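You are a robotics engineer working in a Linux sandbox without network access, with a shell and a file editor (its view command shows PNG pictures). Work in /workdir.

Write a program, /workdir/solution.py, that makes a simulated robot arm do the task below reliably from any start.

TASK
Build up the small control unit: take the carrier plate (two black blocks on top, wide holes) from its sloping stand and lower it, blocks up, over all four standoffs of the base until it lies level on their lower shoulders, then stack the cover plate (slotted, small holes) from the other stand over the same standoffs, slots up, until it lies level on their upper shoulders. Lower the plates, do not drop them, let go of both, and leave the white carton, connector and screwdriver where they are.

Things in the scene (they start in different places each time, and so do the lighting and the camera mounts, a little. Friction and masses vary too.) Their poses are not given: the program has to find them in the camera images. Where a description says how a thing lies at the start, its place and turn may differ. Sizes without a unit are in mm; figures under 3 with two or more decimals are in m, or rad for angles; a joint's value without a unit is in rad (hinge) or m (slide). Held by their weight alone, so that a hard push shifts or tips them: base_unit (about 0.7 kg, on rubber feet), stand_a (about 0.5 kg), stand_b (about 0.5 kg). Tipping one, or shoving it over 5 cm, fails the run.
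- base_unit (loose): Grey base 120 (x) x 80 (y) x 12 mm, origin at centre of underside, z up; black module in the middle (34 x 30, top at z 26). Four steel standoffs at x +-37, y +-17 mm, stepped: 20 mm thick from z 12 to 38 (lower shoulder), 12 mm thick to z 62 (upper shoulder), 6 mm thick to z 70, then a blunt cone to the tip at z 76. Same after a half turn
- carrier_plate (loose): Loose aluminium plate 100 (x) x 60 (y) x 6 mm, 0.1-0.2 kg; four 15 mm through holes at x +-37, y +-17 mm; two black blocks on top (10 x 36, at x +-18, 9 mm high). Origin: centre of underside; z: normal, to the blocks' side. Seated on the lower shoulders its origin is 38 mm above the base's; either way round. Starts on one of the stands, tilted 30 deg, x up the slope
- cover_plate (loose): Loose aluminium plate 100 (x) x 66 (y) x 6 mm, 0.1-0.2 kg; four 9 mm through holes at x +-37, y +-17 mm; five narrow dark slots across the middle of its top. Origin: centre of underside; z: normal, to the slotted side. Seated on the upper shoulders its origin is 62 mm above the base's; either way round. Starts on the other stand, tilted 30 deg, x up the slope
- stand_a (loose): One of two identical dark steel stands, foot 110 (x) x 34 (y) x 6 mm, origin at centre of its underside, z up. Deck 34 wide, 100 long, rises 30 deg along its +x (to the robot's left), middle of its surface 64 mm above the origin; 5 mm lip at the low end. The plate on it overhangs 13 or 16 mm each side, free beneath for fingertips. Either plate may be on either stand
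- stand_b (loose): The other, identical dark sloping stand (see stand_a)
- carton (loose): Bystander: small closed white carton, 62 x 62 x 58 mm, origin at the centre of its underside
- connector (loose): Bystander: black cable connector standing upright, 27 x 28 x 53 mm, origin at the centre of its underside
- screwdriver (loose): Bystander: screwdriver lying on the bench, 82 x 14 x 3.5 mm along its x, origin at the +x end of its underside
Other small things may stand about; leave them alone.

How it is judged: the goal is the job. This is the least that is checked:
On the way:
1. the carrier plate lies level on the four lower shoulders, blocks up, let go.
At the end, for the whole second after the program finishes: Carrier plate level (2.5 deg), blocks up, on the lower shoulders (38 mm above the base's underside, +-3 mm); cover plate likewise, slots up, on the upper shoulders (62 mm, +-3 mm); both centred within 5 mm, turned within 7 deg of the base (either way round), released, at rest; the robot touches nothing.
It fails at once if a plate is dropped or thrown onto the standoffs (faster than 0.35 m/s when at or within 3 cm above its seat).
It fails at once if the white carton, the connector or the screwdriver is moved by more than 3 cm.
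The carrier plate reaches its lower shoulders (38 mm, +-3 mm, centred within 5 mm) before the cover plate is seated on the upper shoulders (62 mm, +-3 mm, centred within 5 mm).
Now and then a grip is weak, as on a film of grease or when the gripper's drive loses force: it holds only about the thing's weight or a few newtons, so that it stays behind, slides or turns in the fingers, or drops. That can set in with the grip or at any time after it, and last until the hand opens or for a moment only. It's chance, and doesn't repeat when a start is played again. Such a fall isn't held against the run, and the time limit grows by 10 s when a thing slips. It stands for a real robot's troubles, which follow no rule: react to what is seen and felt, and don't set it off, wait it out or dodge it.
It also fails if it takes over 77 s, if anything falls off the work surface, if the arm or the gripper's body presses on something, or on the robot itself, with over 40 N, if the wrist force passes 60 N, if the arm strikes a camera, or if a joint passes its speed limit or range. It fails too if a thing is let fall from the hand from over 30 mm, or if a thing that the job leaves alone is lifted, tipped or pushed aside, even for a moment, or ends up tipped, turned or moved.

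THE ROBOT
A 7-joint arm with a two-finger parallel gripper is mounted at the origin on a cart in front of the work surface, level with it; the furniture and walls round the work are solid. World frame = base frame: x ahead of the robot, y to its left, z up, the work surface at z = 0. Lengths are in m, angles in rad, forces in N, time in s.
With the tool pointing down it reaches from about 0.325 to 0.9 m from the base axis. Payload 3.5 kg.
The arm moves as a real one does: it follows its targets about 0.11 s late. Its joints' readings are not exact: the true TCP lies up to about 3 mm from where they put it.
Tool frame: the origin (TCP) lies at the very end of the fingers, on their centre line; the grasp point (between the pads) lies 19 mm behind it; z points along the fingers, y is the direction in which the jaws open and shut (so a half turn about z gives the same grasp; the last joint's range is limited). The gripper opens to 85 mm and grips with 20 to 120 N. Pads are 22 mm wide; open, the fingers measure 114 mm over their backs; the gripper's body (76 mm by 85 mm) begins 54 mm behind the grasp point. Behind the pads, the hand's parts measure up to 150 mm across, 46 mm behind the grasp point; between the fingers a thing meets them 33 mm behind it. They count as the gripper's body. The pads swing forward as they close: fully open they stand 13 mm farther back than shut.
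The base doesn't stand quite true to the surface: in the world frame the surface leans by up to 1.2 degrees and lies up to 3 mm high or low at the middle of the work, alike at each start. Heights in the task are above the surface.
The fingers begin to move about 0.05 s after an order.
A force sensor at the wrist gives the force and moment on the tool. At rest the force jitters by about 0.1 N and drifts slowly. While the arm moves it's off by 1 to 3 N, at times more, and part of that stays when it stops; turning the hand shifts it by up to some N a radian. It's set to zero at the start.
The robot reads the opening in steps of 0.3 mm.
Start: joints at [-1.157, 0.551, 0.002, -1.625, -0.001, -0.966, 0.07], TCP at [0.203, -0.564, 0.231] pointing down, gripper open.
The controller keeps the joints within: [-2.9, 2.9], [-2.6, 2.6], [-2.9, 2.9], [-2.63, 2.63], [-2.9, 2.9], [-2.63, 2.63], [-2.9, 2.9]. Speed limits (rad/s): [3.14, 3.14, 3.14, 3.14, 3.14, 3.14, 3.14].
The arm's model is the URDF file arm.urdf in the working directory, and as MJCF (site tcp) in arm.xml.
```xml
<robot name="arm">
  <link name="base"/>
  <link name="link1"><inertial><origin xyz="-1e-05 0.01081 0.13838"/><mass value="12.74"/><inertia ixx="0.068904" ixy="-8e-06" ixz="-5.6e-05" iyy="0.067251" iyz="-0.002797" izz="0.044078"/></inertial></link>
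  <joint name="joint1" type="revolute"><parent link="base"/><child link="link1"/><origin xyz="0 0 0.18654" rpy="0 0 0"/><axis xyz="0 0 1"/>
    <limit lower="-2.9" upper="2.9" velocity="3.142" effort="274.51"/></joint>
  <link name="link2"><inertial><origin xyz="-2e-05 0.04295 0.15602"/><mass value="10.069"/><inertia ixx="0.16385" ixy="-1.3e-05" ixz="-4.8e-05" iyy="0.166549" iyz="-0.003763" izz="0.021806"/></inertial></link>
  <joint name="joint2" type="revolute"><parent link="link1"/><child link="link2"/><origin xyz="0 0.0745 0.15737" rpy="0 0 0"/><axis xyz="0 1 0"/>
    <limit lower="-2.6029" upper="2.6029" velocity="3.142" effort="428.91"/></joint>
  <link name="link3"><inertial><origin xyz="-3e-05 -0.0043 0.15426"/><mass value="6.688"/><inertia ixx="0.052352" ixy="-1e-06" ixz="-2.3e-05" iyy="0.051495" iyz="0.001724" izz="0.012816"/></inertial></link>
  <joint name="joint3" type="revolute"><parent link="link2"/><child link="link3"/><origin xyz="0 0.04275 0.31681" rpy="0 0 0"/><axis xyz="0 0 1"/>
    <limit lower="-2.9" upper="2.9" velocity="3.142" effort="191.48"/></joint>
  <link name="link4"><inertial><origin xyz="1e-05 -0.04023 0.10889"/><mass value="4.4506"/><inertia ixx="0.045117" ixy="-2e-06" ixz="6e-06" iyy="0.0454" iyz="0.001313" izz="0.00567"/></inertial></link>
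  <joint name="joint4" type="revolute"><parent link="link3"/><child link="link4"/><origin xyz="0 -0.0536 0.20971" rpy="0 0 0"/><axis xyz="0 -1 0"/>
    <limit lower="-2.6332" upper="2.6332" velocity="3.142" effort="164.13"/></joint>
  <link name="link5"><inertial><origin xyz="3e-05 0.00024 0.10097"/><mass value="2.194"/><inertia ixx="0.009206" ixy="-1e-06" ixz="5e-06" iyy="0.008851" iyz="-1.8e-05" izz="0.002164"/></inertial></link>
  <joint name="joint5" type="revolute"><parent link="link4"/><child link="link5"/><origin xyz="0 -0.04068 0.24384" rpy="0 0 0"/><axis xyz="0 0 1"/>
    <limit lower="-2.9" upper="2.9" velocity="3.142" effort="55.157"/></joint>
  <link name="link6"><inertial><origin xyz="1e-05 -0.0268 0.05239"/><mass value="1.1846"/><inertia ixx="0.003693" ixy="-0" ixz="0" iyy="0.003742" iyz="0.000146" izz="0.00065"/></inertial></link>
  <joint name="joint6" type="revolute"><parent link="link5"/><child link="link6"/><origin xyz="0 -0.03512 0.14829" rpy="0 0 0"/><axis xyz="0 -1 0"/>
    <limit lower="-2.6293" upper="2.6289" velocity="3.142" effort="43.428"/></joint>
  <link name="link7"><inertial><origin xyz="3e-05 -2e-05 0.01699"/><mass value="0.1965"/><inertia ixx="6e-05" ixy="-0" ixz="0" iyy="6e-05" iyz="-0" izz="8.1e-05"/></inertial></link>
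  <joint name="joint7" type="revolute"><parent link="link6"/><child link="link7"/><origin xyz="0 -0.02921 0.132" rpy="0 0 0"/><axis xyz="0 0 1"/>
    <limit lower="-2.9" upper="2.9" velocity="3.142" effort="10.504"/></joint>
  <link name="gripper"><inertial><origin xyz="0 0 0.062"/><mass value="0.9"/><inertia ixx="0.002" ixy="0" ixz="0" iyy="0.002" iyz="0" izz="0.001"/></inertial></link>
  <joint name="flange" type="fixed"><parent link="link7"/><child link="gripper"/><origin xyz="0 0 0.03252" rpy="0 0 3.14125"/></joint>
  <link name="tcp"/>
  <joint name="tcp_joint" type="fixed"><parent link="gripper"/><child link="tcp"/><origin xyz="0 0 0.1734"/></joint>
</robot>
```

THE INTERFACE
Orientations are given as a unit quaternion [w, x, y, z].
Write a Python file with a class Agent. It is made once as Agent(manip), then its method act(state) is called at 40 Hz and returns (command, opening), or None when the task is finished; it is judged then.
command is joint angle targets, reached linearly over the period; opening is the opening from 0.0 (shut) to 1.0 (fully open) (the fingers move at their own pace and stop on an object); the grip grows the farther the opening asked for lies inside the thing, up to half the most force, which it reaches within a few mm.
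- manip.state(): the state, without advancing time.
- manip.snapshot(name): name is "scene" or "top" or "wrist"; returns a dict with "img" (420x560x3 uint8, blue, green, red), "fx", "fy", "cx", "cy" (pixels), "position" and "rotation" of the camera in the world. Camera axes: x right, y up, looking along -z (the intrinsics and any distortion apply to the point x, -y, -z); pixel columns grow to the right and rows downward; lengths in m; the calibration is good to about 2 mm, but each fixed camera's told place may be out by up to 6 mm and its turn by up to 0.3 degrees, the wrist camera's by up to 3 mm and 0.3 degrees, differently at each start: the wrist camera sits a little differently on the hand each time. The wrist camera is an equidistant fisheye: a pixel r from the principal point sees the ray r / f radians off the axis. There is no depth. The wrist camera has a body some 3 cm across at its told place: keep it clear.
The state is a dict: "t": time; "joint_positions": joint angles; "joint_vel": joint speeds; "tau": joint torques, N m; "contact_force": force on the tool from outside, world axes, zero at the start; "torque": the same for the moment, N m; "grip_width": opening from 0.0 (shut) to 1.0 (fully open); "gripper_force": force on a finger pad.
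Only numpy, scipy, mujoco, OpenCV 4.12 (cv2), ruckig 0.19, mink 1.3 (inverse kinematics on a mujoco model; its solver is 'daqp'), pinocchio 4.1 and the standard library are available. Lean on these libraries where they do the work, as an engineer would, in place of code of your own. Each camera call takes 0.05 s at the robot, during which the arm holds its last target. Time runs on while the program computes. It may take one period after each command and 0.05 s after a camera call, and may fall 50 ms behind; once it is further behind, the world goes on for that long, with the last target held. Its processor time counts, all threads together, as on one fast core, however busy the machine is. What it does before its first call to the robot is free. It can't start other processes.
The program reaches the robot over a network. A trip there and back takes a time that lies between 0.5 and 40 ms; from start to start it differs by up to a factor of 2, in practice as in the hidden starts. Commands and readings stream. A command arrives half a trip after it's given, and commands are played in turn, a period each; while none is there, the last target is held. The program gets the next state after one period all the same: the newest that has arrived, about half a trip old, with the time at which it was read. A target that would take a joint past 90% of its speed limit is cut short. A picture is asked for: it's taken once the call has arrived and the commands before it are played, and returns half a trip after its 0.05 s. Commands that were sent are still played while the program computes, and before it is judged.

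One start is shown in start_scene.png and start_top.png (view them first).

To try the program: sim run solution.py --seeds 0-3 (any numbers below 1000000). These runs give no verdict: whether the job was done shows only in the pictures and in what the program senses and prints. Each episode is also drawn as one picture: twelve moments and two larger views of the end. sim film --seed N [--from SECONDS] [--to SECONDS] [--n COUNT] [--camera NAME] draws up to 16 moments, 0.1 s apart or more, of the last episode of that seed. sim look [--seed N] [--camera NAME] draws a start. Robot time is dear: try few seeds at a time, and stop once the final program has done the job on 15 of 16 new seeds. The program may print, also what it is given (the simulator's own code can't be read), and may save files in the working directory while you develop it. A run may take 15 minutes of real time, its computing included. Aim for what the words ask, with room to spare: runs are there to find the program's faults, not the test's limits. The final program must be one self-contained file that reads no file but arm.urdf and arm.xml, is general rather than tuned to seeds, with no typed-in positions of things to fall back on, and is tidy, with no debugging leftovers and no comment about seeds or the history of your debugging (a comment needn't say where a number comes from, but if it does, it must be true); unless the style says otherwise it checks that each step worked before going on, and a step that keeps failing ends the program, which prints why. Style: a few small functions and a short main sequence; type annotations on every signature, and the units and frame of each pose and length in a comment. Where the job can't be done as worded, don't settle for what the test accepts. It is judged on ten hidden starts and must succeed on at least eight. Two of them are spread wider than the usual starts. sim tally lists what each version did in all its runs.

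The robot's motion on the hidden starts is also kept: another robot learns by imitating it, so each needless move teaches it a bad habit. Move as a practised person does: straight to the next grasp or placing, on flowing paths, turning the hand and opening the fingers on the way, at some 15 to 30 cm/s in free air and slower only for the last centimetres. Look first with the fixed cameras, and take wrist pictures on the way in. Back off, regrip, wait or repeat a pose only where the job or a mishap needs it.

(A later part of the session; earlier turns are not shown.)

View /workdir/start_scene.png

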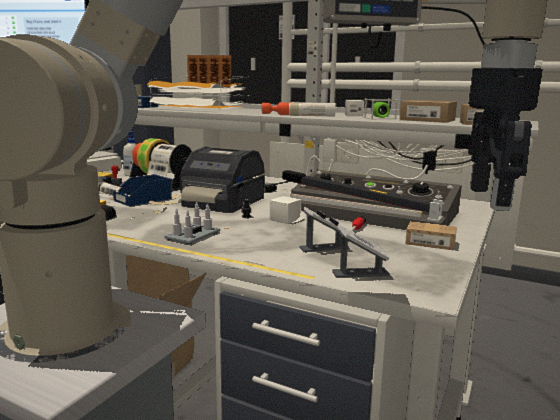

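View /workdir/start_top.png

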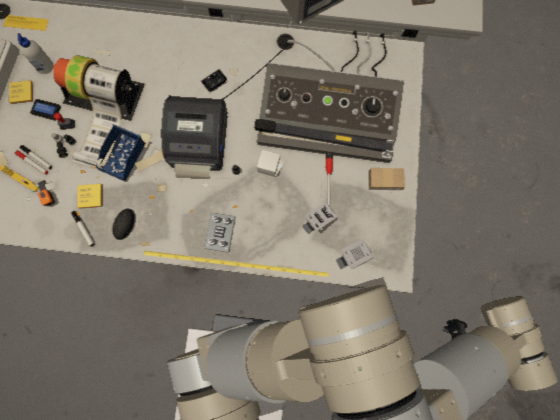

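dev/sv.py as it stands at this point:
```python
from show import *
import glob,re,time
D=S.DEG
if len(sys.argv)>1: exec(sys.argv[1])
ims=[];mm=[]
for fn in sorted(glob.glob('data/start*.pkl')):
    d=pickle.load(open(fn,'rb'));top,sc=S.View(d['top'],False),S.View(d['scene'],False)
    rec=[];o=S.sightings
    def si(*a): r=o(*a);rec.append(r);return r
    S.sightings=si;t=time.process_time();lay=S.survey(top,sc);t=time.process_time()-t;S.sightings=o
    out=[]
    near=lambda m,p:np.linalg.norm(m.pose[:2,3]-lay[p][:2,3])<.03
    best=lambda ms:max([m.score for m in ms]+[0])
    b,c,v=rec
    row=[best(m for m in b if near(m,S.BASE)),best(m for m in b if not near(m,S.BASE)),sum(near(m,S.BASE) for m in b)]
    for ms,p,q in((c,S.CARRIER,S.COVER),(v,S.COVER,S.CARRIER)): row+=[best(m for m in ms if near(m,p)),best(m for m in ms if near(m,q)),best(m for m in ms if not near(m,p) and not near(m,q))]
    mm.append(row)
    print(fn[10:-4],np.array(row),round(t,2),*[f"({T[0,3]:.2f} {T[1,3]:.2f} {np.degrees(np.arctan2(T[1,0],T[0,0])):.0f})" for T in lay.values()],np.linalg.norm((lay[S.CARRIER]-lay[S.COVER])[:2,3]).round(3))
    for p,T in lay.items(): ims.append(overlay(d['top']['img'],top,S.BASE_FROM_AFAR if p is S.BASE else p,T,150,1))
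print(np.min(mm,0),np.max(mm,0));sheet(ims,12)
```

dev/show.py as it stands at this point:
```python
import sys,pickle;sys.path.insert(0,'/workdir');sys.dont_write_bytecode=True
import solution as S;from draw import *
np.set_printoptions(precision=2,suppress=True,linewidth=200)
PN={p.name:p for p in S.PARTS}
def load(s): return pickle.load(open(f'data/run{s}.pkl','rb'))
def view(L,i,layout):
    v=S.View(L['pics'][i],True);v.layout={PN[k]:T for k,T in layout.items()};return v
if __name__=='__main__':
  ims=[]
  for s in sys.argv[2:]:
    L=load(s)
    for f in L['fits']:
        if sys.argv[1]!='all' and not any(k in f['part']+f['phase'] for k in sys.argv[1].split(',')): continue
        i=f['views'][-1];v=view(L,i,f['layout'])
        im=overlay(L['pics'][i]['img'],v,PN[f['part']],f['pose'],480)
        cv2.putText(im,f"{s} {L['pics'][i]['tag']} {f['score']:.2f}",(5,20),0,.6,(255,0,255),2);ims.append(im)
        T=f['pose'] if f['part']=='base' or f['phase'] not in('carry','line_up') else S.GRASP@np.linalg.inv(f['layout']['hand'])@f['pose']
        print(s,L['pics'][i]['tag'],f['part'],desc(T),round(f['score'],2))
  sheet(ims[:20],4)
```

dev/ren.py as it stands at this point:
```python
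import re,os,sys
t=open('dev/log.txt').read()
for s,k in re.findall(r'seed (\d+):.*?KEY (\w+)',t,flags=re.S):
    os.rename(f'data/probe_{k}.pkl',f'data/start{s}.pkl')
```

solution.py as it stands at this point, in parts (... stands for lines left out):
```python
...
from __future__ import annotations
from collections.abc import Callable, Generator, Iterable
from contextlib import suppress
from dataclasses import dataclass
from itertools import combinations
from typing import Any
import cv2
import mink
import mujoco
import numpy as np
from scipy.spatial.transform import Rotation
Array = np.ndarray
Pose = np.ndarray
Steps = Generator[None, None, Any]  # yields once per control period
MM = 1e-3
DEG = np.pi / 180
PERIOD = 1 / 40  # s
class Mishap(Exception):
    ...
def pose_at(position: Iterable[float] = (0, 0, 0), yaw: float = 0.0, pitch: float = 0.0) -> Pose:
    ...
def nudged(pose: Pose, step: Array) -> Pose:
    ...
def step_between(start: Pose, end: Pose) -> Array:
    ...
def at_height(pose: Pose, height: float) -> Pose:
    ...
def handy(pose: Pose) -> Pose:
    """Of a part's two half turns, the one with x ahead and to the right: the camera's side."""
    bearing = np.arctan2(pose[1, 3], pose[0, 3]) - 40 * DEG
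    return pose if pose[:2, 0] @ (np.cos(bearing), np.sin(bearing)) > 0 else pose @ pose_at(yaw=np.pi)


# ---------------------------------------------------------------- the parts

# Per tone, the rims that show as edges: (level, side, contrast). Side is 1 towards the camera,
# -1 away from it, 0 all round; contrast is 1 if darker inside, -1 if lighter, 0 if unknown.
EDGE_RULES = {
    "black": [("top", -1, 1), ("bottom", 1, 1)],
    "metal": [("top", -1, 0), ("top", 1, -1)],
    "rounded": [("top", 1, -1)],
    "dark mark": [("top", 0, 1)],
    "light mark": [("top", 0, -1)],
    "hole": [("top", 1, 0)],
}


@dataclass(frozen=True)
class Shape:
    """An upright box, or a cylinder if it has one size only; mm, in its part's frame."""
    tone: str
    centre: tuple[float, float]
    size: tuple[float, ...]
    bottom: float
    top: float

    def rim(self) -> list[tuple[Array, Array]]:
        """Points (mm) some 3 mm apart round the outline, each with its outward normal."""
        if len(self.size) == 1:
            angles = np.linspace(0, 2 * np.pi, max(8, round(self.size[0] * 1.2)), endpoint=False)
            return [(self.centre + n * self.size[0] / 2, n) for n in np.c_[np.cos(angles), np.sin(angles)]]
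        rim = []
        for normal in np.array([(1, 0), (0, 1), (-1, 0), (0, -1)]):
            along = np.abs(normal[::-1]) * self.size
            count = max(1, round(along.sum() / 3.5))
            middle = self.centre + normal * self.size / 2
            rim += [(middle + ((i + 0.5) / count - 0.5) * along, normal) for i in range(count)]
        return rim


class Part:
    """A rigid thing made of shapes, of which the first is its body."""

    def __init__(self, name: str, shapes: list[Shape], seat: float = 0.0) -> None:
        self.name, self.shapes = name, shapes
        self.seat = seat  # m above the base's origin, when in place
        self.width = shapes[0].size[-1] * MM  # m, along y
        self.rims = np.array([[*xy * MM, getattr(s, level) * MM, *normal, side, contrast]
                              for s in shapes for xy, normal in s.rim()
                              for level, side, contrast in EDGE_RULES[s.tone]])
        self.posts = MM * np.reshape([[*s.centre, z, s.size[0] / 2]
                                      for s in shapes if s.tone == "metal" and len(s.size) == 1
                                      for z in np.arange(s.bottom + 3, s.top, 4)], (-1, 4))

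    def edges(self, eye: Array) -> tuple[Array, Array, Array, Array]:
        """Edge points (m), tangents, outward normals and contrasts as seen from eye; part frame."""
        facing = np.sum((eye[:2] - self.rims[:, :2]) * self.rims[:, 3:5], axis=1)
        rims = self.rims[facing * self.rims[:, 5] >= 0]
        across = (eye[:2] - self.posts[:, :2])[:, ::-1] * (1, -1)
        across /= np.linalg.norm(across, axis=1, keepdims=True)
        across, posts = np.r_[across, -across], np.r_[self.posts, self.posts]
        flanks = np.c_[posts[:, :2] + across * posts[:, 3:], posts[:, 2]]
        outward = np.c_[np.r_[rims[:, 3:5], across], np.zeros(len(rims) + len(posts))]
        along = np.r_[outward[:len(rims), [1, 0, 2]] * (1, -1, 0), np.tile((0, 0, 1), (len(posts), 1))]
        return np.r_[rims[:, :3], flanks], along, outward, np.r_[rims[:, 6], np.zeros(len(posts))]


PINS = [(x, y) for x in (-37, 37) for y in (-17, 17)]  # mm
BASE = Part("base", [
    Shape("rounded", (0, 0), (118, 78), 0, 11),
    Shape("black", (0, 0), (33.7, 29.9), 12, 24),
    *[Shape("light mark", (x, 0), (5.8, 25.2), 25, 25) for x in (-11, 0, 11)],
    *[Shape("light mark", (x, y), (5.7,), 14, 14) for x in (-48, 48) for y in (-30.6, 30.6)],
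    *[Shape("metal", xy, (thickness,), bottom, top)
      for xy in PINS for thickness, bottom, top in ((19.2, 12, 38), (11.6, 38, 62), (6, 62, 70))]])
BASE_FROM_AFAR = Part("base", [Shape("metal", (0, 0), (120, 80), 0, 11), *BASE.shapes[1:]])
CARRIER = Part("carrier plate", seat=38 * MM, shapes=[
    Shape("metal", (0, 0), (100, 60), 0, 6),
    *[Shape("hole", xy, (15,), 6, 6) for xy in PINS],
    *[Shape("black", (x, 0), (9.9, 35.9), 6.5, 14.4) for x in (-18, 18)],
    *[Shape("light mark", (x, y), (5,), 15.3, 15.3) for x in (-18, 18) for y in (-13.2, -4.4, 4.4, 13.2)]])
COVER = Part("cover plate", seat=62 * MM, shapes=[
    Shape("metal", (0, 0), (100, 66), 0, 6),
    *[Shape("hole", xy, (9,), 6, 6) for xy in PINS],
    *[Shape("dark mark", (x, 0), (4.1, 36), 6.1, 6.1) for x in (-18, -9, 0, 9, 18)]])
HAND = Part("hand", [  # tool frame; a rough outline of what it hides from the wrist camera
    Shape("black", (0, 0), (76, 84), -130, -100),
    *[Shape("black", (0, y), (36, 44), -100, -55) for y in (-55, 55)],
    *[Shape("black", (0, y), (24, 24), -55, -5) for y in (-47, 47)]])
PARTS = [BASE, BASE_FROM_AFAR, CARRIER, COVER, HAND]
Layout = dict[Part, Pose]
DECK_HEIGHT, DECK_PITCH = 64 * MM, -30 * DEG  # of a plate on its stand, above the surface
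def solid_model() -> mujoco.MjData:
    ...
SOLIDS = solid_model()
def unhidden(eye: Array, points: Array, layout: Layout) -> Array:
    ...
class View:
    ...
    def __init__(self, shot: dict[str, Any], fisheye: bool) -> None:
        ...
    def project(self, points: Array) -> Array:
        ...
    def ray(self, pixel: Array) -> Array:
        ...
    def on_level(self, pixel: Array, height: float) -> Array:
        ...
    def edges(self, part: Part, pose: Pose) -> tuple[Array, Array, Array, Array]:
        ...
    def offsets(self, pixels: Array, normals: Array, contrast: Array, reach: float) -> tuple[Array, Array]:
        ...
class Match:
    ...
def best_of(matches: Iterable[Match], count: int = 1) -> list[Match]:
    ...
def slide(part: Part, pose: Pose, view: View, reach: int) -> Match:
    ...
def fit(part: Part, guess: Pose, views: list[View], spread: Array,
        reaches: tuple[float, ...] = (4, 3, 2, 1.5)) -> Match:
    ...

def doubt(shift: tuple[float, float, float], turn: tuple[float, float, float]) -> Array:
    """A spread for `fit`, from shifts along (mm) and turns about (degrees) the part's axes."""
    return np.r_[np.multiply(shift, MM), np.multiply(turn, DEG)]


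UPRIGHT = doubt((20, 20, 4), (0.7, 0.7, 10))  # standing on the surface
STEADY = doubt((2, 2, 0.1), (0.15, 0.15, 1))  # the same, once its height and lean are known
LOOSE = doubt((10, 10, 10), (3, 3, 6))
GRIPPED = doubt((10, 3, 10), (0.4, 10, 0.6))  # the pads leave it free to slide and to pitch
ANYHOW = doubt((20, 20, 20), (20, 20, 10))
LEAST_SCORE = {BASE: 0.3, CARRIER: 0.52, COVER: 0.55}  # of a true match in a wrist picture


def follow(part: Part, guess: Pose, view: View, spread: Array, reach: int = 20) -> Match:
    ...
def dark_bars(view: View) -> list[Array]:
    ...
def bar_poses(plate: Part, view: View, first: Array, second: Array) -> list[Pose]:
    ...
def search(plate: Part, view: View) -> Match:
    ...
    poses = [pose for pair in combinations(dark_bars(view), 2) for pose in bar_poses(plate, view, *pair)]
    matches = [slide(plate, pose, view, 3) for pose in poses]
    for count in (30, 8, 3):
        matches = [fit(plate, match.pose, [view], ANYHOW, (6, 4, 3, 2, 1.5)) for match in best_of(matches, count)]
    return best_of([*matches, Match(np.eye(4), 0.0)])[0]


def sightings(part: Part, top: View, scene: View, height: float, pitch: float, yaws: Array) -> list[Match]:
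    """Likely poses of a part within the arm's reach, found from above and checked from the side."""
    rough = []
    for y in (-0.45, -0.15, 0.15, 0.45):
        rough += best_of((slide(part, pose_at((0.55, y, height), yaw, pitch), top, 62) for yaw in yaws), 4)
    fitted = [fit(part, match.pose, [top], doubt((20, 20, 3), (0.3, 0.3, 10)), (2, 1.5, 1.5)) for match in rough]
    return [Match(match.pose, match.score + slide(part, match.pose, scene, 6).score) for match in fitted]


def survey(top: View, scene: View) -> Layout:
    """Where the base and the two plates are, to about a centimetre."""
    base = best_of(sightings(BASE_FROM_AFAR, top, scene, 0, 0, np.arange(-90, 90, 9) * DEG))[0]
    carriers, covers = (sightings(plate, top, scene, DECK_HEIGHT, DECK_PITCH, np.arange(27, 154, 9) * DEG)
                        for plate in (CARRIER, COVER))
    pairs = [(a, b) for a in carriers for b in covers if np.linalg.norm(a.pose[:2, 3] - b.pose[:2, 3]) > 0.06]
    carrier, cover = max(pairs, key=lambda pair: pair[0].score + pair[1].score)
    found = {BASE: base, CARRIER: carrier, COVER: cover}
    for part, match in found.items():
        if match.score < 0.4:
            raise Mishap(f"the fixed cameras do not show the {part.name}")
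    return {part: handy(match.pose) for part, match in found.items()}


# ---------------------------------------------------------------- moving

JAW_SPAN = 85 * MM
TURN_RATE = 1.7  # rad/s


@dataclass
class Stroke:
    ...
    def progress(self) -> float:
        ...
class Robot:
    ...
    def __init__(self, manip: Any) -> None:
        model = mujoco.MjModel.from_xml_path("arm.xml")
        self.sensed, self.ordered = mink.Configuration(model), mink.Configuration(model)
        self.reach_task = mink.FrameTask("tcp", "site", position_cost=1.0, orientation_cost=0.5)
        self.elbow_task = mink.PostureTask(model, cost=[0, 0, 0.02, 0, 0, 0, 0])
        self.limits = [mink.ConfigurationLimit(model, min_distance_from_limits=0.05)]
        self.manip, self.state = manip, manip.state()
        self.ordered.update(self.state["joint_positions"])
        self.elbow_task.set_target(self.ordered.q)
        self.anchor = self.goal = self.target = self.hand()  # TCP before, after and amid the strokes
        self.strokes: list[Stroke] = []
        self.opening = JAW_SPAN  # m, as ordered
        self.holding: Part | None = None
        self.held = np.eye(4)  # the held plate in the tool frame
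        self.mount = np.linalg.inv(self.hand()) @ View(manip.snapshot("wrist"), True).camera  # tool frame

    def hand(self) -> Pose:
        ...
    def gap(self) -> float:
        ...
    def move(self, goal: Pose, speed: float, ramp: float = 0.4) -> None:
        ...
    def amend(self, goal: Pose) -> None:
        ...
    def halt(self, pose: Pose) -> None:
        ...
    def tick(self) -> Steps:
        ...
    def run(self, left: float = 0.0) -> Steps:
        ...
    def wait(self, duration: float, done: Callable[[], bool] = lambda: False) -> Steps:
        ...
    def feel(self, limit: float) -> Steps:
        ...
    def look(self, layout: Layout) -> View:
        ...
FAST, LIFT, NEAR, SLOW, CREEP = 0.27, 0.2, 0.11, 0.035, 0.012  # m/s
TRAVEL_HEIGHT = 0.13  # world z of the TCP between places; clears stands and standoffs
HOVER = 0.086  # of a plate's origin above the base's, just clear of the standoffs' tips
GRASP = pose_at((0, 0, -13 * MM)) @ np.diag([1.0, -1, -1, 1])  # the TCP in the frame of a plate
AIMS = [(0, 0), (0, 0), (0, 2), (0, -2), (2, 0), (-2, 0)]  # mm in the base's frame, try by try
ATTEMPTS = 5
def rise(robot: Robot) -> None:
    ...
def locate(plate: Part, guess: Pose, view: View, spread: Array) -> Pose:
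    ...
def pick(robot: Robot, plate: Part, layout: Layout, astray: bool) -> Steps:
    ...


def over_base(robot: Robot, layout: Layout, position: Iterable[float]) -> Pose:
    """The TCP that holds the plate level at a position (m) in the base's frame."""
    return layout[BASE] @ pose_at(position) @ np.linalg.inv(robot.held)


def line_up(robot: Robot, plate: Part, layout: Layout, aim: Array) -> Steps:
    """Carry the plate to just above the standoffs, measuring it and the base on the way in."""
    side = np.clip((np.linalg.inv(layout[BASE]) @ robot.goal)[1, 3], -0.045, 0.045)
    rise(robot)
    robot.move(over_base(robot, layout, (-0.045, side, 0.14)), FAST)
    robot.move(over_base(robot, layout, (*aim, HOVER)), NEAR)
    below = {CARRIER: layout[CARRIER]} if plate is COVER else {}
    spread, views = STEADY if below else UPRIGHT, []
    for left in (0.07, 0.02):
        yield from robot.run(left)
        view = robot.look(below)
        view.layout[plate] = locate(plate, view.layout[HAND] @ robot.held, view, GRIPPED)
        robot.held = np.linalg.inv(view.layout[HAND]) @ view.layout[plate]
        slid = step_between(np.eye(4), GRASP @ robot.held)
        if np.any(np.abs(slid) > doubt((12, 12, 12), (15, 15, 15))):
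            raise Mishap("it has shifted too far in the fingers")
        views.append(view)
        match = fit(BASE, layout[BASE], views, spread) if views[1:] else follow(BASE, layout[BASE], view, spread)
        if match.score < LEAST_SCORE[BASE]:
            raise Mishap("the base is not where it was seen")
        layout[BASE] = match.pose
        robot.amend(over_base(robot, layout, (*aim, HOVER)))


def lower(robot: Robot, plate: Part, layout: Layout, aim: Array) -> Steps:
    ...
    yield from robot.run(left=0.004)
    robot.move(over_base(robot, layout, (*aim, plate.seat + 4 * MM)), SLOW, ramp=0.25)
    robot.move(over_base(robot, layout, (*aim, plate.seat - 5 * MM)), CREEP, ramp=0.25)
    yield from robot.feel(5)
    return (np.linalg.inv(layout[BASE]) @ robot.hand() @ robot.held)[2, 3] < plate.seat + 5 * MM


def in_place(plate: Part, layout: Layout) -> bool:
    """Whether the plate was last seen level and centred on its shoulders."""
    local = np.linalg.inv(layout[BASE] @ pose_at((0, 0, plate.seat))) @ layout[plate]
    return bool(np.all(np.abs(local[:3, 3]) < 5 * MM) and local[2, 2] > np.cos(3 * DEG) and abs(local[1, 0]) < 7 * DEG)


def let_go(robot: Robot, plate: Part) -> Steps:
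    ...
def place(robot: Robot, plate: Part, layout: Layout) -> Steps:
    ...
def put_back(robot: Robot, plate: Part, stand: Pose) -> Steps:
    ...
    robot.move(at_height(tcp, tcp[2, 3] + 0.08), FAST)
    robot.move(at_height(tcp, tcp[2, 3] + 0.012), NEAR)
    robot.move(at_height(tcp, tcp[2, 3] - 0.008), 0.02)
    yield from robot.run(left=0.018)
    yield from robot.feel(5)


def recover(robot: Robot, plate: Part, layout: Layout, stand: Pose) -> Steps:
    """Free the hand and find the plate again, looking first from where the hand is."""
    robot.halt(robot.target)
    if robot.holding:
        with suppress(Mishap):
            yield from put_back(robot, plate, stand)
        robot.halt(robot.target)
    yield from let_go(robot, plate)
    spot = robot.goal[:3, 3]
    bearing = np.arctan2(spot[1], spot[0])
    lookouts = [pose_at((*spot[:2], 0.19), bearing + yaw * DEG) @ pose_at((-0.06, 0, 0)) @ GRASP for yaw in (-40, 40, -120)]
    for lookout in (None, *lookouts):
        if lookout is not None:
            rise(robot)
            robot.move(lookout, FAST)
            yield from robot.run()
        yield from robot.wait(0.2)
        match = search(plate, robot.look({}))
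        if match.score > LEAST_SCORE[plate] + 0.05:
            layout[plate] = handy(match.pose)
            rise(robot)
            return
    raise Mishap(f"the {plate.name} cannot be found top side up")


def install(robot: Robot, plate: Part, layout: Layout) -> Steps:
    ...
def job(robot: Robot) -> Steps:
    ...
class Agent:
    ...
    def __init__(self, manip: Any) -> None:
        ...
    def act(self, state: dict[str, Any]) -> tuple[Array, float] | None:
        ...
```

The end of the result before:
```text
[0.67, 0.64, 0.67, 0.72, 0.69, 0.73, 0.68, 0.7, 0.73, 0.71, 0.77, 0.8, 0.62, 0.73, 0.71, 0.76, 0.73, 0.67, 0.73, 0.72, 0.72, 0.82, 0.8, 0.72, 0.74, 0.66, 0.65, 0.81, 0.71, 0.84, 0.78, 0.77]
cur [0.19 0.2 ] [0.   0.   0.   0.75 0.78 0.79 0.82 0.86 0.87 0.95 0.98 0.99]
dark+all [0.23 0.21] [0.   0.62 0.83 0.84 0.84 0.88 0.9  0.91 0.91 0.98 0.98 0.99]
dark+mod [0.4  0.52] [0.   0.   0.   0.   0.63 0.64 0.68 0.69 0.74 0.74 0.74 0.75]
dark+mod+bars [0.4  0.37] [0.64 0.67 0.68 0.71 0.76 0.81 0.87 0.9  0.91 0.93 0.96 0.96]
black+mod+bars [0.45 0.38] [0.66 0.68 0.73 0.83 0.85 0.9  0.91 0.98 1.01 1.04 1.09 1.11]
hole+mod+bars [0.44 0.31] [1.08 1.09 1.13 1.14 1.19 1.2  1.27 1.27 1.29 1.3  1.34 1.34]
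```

```bash
cd /workdir; python - <<'E'
s=open('solution.py').read()
def R(a,b):
    global s
    assert a in s,a
    s=s.replace(a,b)
R('''    "rounded":''','''    "outline": [("top", 0, 0)],
    "rounded":''')
R('''BASE_FROM_AFAR = Part("base", [Shape("metal", (0, 0), (120, 80), 0, 11), *BASE.shapes[1:]])''','''BASE_FROM_ABOVE = Part("base", [Shape("outline", (0, 0), (120, 80), 0, 9), *BASE.shapes[1:5]])  # its low features''')
s=s.replace("BASE_FROM_AFAR","BASE_FROM_ABOVE")
i=s.index("def sightings");j=s.index("# ---------------------------------------------------------------- moving")
s=s[:i]+'''def sightings(part: Part, top: View, scene: View, height: float, pitch: float, yaws: Array) -> list[Match]:
    """Likely poses of a part in front of the robot, found from above and checked from the side."""
    model = BASE_FROM_ABOVE if part is BASE else part
    rough = []
    for y in (-0.45, -0.15, 0.15, 0.45):  # patches that together cover the arm's reach
        rough += best_of((slide(model, pose_at((0.54, y, height), yaw, pitch), top, 62) for yaw in yaws), 4)
    fitted = [fit(model, match.pose, [top], doubt((20, 20, 3), (0.3, 0.3, 10)), (2, 1.5, 1.5)) for match in rough]
    return [Match(match.pose, match.score + slide(part, match.pose, scene, 6).score) for match in fitted]


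def survey(top: View, scene: View) -> Layout:
    """Where the base and the plates are, to about a centimetre. A plate in doubt is left out."""
    base = best_of(sightings(BASE, top, scene, 0, 0, np.arange(-90, 90, 9) * DEG))[0]
    if base.score < 0.55:
        raise Mishap("the fixed cameras do not show the base")
    carriers, covers = (sightings(plate, top, scene, DECK_HEIGHT, DECK_PITCH, np.arange(45, 165, 9) * DEG)
                        for plate in (CARRIER, COVER))
    pairs = [(a, b) for a in carriers for b in covers if np.linalg.norm(a.pose[:2, 3] - b.pose[:2, 3]) > 0.06]
    carrier, cover = max(pairs, key=lambda pair: pair[0].score + pair[1].score)
    plates = {plate: handy(match.pose) for plate, match in ((CARRIER, carrier), (COVER, cover)) if match.score > 0.6}
    return {BASE: handy(base.pose), **plates}


'''+s[j:]
i=s.index("def line_up");j=s.index("def in_place")
s=s[:i]+'''def see_held(robot: Robot, plate: Part, view: View) -> None:
    """Measure how the plate sits in the fingers."""
    view.layout[plate] = locate(plate, view.layout[HAND] @ robot.held, view, GRIPPED)
    robot.held = np.linalg.inv(view.layout[HAND]) @ view.layout[plate]


def see_bare_base(guess: Pose, views: list[View]) -> Pose:
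    """The base's pose from the pictures taken so far on the way in."""
    match = fit(BASE, guess, views, UPRIGHT) if len(views) > 1 else follow(BASE, guess, views[0], UPRIGHT, 35)
    if match.score < LEAST_SCORE[BASE]:
        raise Mishap("the base is not where it was seen")
    return match.pose


def see_covered_base(known: Pose, view: View) -> Pose:
    """The base's pose under the carrier: as known, unless the carrier shows that it has moved."""
    seat = pose_at((0, 0, CARRIER.seat))
    view.layout[BASE] = known
    seen = locate(CARRIER, known @ seat, view, STEADY) @ np.linalg.inv(seat)
    moved = np.any(np.abs(step_between(known, seen)) > doubt((2, 2, 5), (3, 3, 2)))
    return seen if moved else known


def line_up(robot: Robot, plate: Part, layout: Layout, aim: Array) -> Steps:
    """Carry the plate to above the standoffs, off centre by aim (m, base frame), looking on the way."""
    side = np.clip((np.linalg.inv(layout[BASE]) @ robot.goal)[1, 3], -0.045, 0.045)
    rise(robot)
    robot.move(over_base(robot, layout, (-0.045, side, 0.14)), FAST)  # from here the camera sees past the plate
    robot.move(over_base(robot, layout, (*aim, HOVER)), NEAR)
    views = []
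    for left in (0.07, 0.02) if plate is CARRIER else (0.05,):
        yield from robot.run(left)
        views.append(robot.look({}))
        see_held(robot, plate, views[-1])
        if np.any(np.abs(step_between(np.eye(4), GRASP @ robot.held)) > doubt((12, 12, 12), (15, 15, 15))):
            raise Mishap("it has shifted too far in the fingers")
        base = layout[BASE]
        layout[BASE] = see_bare_base(base, views) if plate is CARRIER else see_covered_base(base, views[-1])
        robot.amend(over_base(robot, layout, (*aim, HOVER)))


def lower(robot: Robot, plate: Part, layout: Layout, aim: Array) -> Steps:
    """Lower the plate until it is felt to land; returns whether that was on its shoulders."""
    yield from robot.run(left=0.004)
    robot.move(over_base(robot, layout, (*aim, plate.seat + 4 * MM)), SLOW, ramp=0.25)
    robot.move(over_base(robot, layout, (*aim, plate.seat - 4 * MM)), CREEP, ramp=0.25)
    if not (yield from robot.feel(5)):  # a weak grip lets the fingers slide on unfelt
        see_held(robot, plate, robot.look({BASE: layout[BASE]}))
    return (np.linalg.inv(layout[BASE]) @ robot.hand() @ robot.held)[2, 3] < plate.seat + 5 * MM


'''+s[j:]
i=s.index("def recover");j=s.index("def job")
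s=s[:i]+'''def lookout(spot: Array, turn: float) -> Pose:
    """A TCP from which the camera overlooks a spot (m, world xy), turned (rad) from straight outwards."""
    return pose_at((*spot, 0.2), np.arctan2(spot[1], spot[0]) + turn) @ pose_at((-0.06, 0, 0)) @ GRASP


def find(robot: Robot, plate: Part, lookouts: list[Pose]) -> Steps:
    """Search for the plate from here, then from one lookout after another; returns its pose."""
    for tcp in (None, *lookouts):
        if tcp is not None:
            rise(robot)
            robot.move(tcp, FAST)
            yield from robot.run()
        match = search(plate, robot.look({}))
        if match.score > LEAST_SCORE[plate]:
            return handy(match.pose)
    raise Mishap(f"the {plate.name} cannot be found top side up")


def recover(robot: Robot, plate: Part, layout: Layout, stand: Pose | None) -> Steps:
    """Free the hand and find the plate again."""
    robot.halt(robot.target)
    if robot.holding:
        with suppress(Mishap):
            yield from put_back(robot, plate, stand)
        robot.halt(robot.target)
    yield from let_go(robot, plate)
    yield from robot.wait(0.3)  # for a fallen plate to come to rest
    layout[plate] = yield from find(robot, plate, [lookout(robot.goal[:2, 3], turn * DEG) for turn in (-40, 40, -120)])
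    rise(robot)


def install(robot: Robot, plate: Part, layout: Layout) -> Steps:
    """Take one plate to its seat, starting again from wherever a mishap leaves it."""
    if plate not in layout:  # the arm may have hidden it from the top camera
        spots = np.linspace(robot.home[:2, 3], layout[BASE][:2, 3], 5)[1:-1]
        layout[plate] = yield from find(robot, plate, [lookout(spot, -20 * DEG) for spot in spots])
    stand = None
    for attempt in range(ATTEMPTS):
        try:
            yield from pick(robot, plate, layout, astray=attempt > 0)
            stand = layout[plate] if stand is None else stand
            return (yield from place(robot, plate, layout))
        except Mishap as mishap:
            print(f"Trouble with the {plate.name}: {mishap}.")
        yield from recover(robot, plate, layout, stand)
        if in_place(plate, layout):
            return
    raise Mishap(f"the {plate.name} is not seated after {ATTEMPTS} attempts")


'''+s[j:]
R("        self.anchor = self.goal = self.target = self.hand()","        self.home = self.hand()\n        self.anchor = self.goal = self.target = self.home")
R("STEADY = doubt((2, 2, 0.1), (0.15, 0.15, 1))","STEADY = doubt((10, 10, 1), (0.2, 0.2, 5))")
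open('solution.py','w').write(s)
E
sed -i 's/BASE_FROM_AFAR/BASE_FROM_ABOVE/' dev/sv.py; python dev/sv.py
```

View /workdir/dev/a.png

```text
0 [0.9  0.51 3.   1.   0.78 0.43 1.18 0.62 0.46] 0.98 (0.59 0.07 -25) (0.46 -0.30 -71) (0.55 -0.13 -97) 0.186
1 [0.96 0.47 4.   0.99 0.71 0.44 1.17 0.63 0.47] 0.97 (0.56 0.21 24) (0.57 -0.33 -79) (0.51 -0.04 -75) 0.292
100 [0.92 0.47 4.   0.94 0.81 0.47 1.25 0.67 0.82] 0.94 (0.47 0.16 -30) (0.54 -0.19 -41) (0.54 -0.39 -98) 0.2
101 [0.92 0.44 3.   1.   0.83 0.44 1.32 0.77 0.53] 0.96 (0.42 0.08 7) (0.51 -0.36 -96) (0.47 -0.16 -91) 0.203
102 [0.93 0.44 3.   0.9  0.74 0.48 1.14 0.63 0.46] 0.98 (0.42 0.19 -10) (0.57 -0.30 -78) (0.41 -0.19 -101) 0.191
103 [0.9  0.47 3.   0.9  0.64 0.42 0.83 0.69 0.52] 0.95 (0.51 0.16 19) (0.53 -0.01 -68) (0.42 -0.41 -52) 0.415
104 [0.88 0.52 3.   1.04 0.62 0.54 0.82 0.75 0.53] 0.93 (0.49 0.14 -25) (0.38 -0.21 -102) (0.47 -0.37 -57) 0.18
105 [0.88 0.55 6.   0.89 0.65 0.45 0.88 0.62 0.66] 0.96 (0.52 0.30 -1) (0.45 -0.32 -88) (0.53 -0.11 -58) 0.23
106 [0.91 0.49 3.   0.81 0.75 0.43 1.24 0.59 0.45] 0.93 (0.56 0.17 -2) (0.63 -0.19 -82) (0.46 -0.32 -95) 0.212
107 [0.91 0.51 4.   0.93 0.8  0.41 1.28 0.5  0.5 ] 0.91 (0.53 0.16 11) (0.44 -0.36 -70) (0.49 -0.17 -96) 0.199
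108 [0.86 0.5  4.   1.04 0.79 0.42 1.26 0.63 0.48] 0.92 (0.54 0.06 -13) (0.45 -0.43 -77) (0.45 -0.12 -84) 0.309
109 [1.   0.43 3.   0.97 0.66 0.49 0.97 0.59 0.45] 0.92 (0.45 0.17 -8) (0.45 -0.25 -71) (0.55 -0.44 -68) 0.207
110 [0.68 0.42 3.   0.67 0.53 0.57 0.84 0.33 0.67] 0.91 (0.42 0.16 1) (0.54 -0.15 -58) (0.39 -0.24 -67) 0.178
111 [0.89 0.44 4.   0.73 0.52 0.4  0.89 0.   0.49] 0.91 (0.47 0.13 10) (0.58 -0.22 -47) (0.43 -0.27 -77) 0.165
112 [0.91 0.47 6.   0.91 0.53 0.43 1.04 0.64 0.57] 0.92 (0.46 0.25 -26) (0.55 0.01 -42) (0.54 -0.38 -50) 0.383
113 [0.91 0.41 4.   1.09 0.81 0.41 1.3  0.64 0.5 ] 0.92 (0.47 0.15 13) (0.41 -0.41 -100) (0.45 -0.09 -90) 0.318
114 [0.98 0.52 3.   0.84 0.74 0.4  1.21 0.51 0.45] 0.92 (0.45 0.07 11) (0.38 -0.23 -74) (0.49 -0.31 -88) 0.135
115 [0.95 0.59 4.   0.96 0.85 0.48 1.26 0.58 0.47] 0.9 (0.51 0.08 19) (0.43 -0.30 -87) (0.48 -0.16 -94) 0.145
116 [0.84 0.5  4.   0.91 0.76 0.41 1.18 0.   0.4 ] 0.9 (0.45 0.13 27) (0.41 -0.39 -70) (0.43 -0.05 -73) 0.342
117 [0.82 0.42 3.   0.76 0.63 0.39 0.87 0.52 0.54] 0.91 (0.47 0.16 -6) (0.40 -0.27 -97) (0.60 -0.22 -70) 0.204
118 [0.93 0.49 3.   0.87 0.74 0.41 1.04 0.67 0.46] 0.93 (0.43 0.10 -19) (0.54 -0.29 -52) (0.52 -0.03 -56) 0.265
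119 [1.02 0.58 6.   1.   0.65 0.44 1.02 0.73 0.55] 1.0 (0.43 0.26 -18) (0.54 -0.17 -87) (0.43 -0.35 -66) 0.21
120 [1.   0.46 3.   1.09 0.66 0.42 0.85 0.74 0.45] 0.98 (0.55 0.12 11) (0.43 -0.19 -100) (0.63 -0.25 -54) 0.202
121 [0.99 0.48 4.   0.69 0.7  0.44 0.81 0.55 0.49] 0.95 (0.48 0.21 4) (0.40 -0.36 -64) (0.55 -0.19 -59) 0.228
122 [0.96 0.51 7.   0.98 0.   0.43 0.8  0.71 0.59] 0.94 (0.49 0.04 -11) (0.48 -0.23 -85) (0.63 -0.23 -58) 0.144
123 [0.73 0.41 3.   0.82 0.59 0.43 0.98 0.63 0.5 ] 0.9 (0.47 0.14 -19) (0.48 -0.30 -100) (0.48 -0.16 -73) 0.148
2 [0.79 0.47 3.   0.77 0.7  0.44 1.05 0.67 0.77] 0.92 (0.49 0.22 -19) (0.56 -0.34 -65) (0.55 -0.14 -86) 0.2
3 [1.09 0.46 4.   0.93 0.75 0.44 0.87 0.57 0.66] 0.91 (0.43 0.19 2) (0.56 -0.43 -70) (0.49 -0.08 -49) 0.356
4 [0.96 0.4  4.   1.01 0.69 0.38 1.15 0.   0.88] 0.91 (0.48 0.08 -26) (0.51 -0.40 -78) (0.56 -0.19 -80) 0.212
5 [1.04 0.4  3.   1.12 0.77 0.46 1.16 0.8  0.4 ] 0.88 (0.52 0.13 -11) (0.51 -0.19 -100) (0.55 -0.33 -57) 0.153
6 [1.07 0.5  4.   0.91 0.63 0.42 1.04 0.72 0.48] 0.89 (0.42 0.21 -6) (0.63 -0.14 -86) (0.58 -0.26 -68) 0.126
7 [0.94 0.51 8.   0.93 0.81 0.46 1.24 0.63 0.53] 0.9 (0.49 0.28 -19) (0.44 -0.39 -51) (0.53 -0.19 -85) 0.217
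[0.68 0.4  3.   0.67 0.   0.38 0.8  0.   0.4 ] [1.09 0.59 8.   1.12 0.85 0.57 1.32 0.8  0.88]
```

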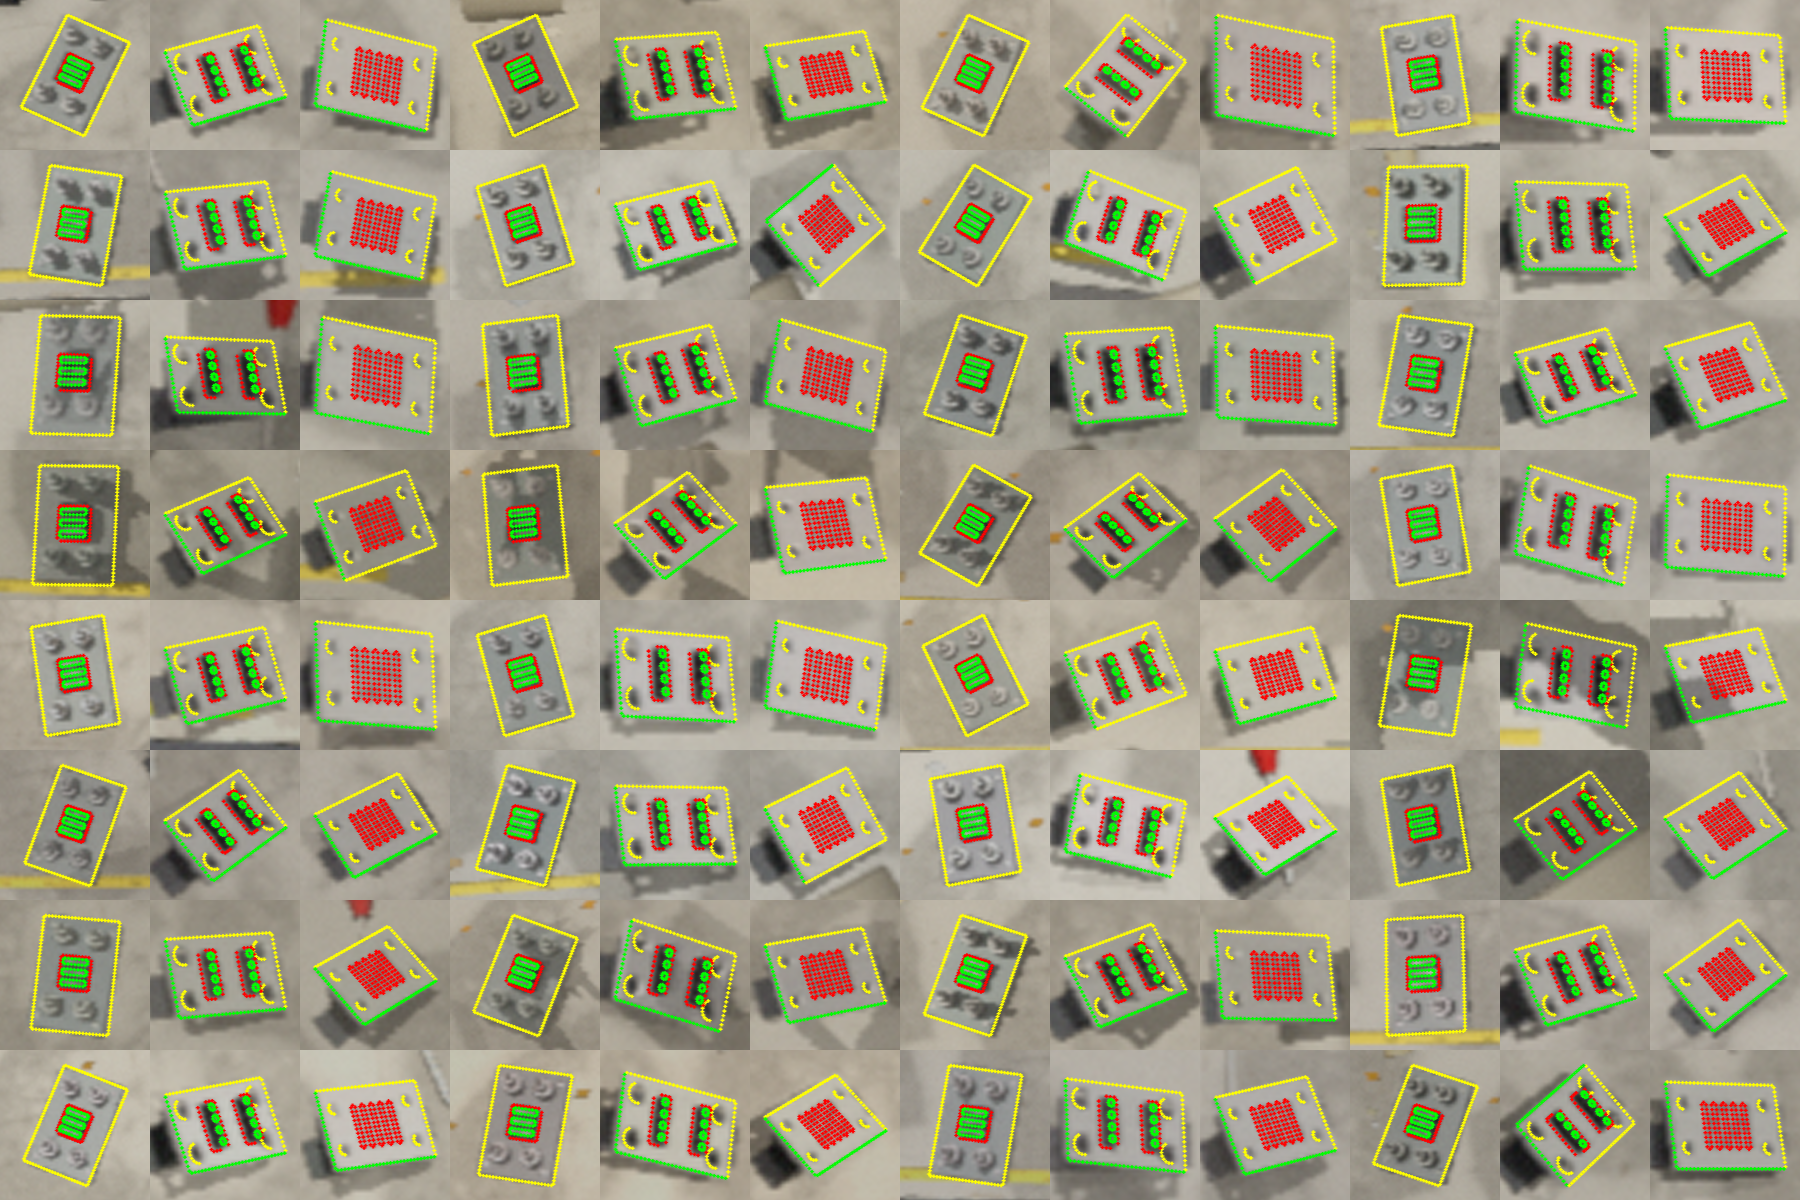

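```bash
cd /workdir; cat > dev/fp.py <<'E'
from show import *
ims=[]
for s in (4,100,2,110,105,3):
    d=pickle.load(open(f'data/start{s}.pkl','rb'));top,sc=S.View(d['top'],False),S.View(d['scene'],False);lay=S.survey(top,sc)
    ms=S.sightings(S.COVER,top,sc,S.DECK_HEIGHT,S.DECK_PITCH,np.arange(45,165,9)*S.DEG)
    m=S.best_of(m for m in ms if min(np.linalg.norm((m.pose-lay[p])[:2,3]) for p in(S.COVER,S.CARRIER))>.03)[0]
    print(s,desc(m.pose),m.score,S.slide(S.COVER,m.pose,sc,6).score,len(sc.edges(S.COVER,m.pose)[0]),'true',lay[S.COVER][:2,3])
    ims+=[overlay(d['top']['img'],top,S.COVER,m.pose,240,1),overlay(d['scene']['img'],sc,S.COVER,m.pose,240,1)]
sheet(ims,6)
E
python dev/fp.py
```

View /workdir/dev/a.png

```text
4 [464.   75.5  64.8] ypr [162.84 -30.01  -0.43] 0.8826518363102229 0.5379490365787428 49 true [ 0.56 -0.19]
100 [453.1 149.   64.6] ypr [162.96 -29.97  -0.49] 0.820593519039539 0.4774785614013672 50 true [ 0.54 -0.39]
2 [487.5 202.7  65. ] ypr [166.17 -29.95  -2.09] 0.7746998384142967 0.5277864884357063 49 true [ 0.55 -0.14]
110 [668.2 -10.9  63.1] ypr [146.1  -29.99  -1.04] 0.6666006549567949 0.48563251495361326 50 true [ 0.39 -0.24]
105 [651.3 -47.3  64. ] ypr [144.42 -30.    -0.21] 0.6646778119978167 0.4780761868345971 51 true [ 0.53 -0.11]
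3 [707.2 -82.6  65.1] ypr [145.04 -29.99  -0.53] 0.6631747493799116 0.4948357562629544 49 true [ 0.49 -0.08]
```

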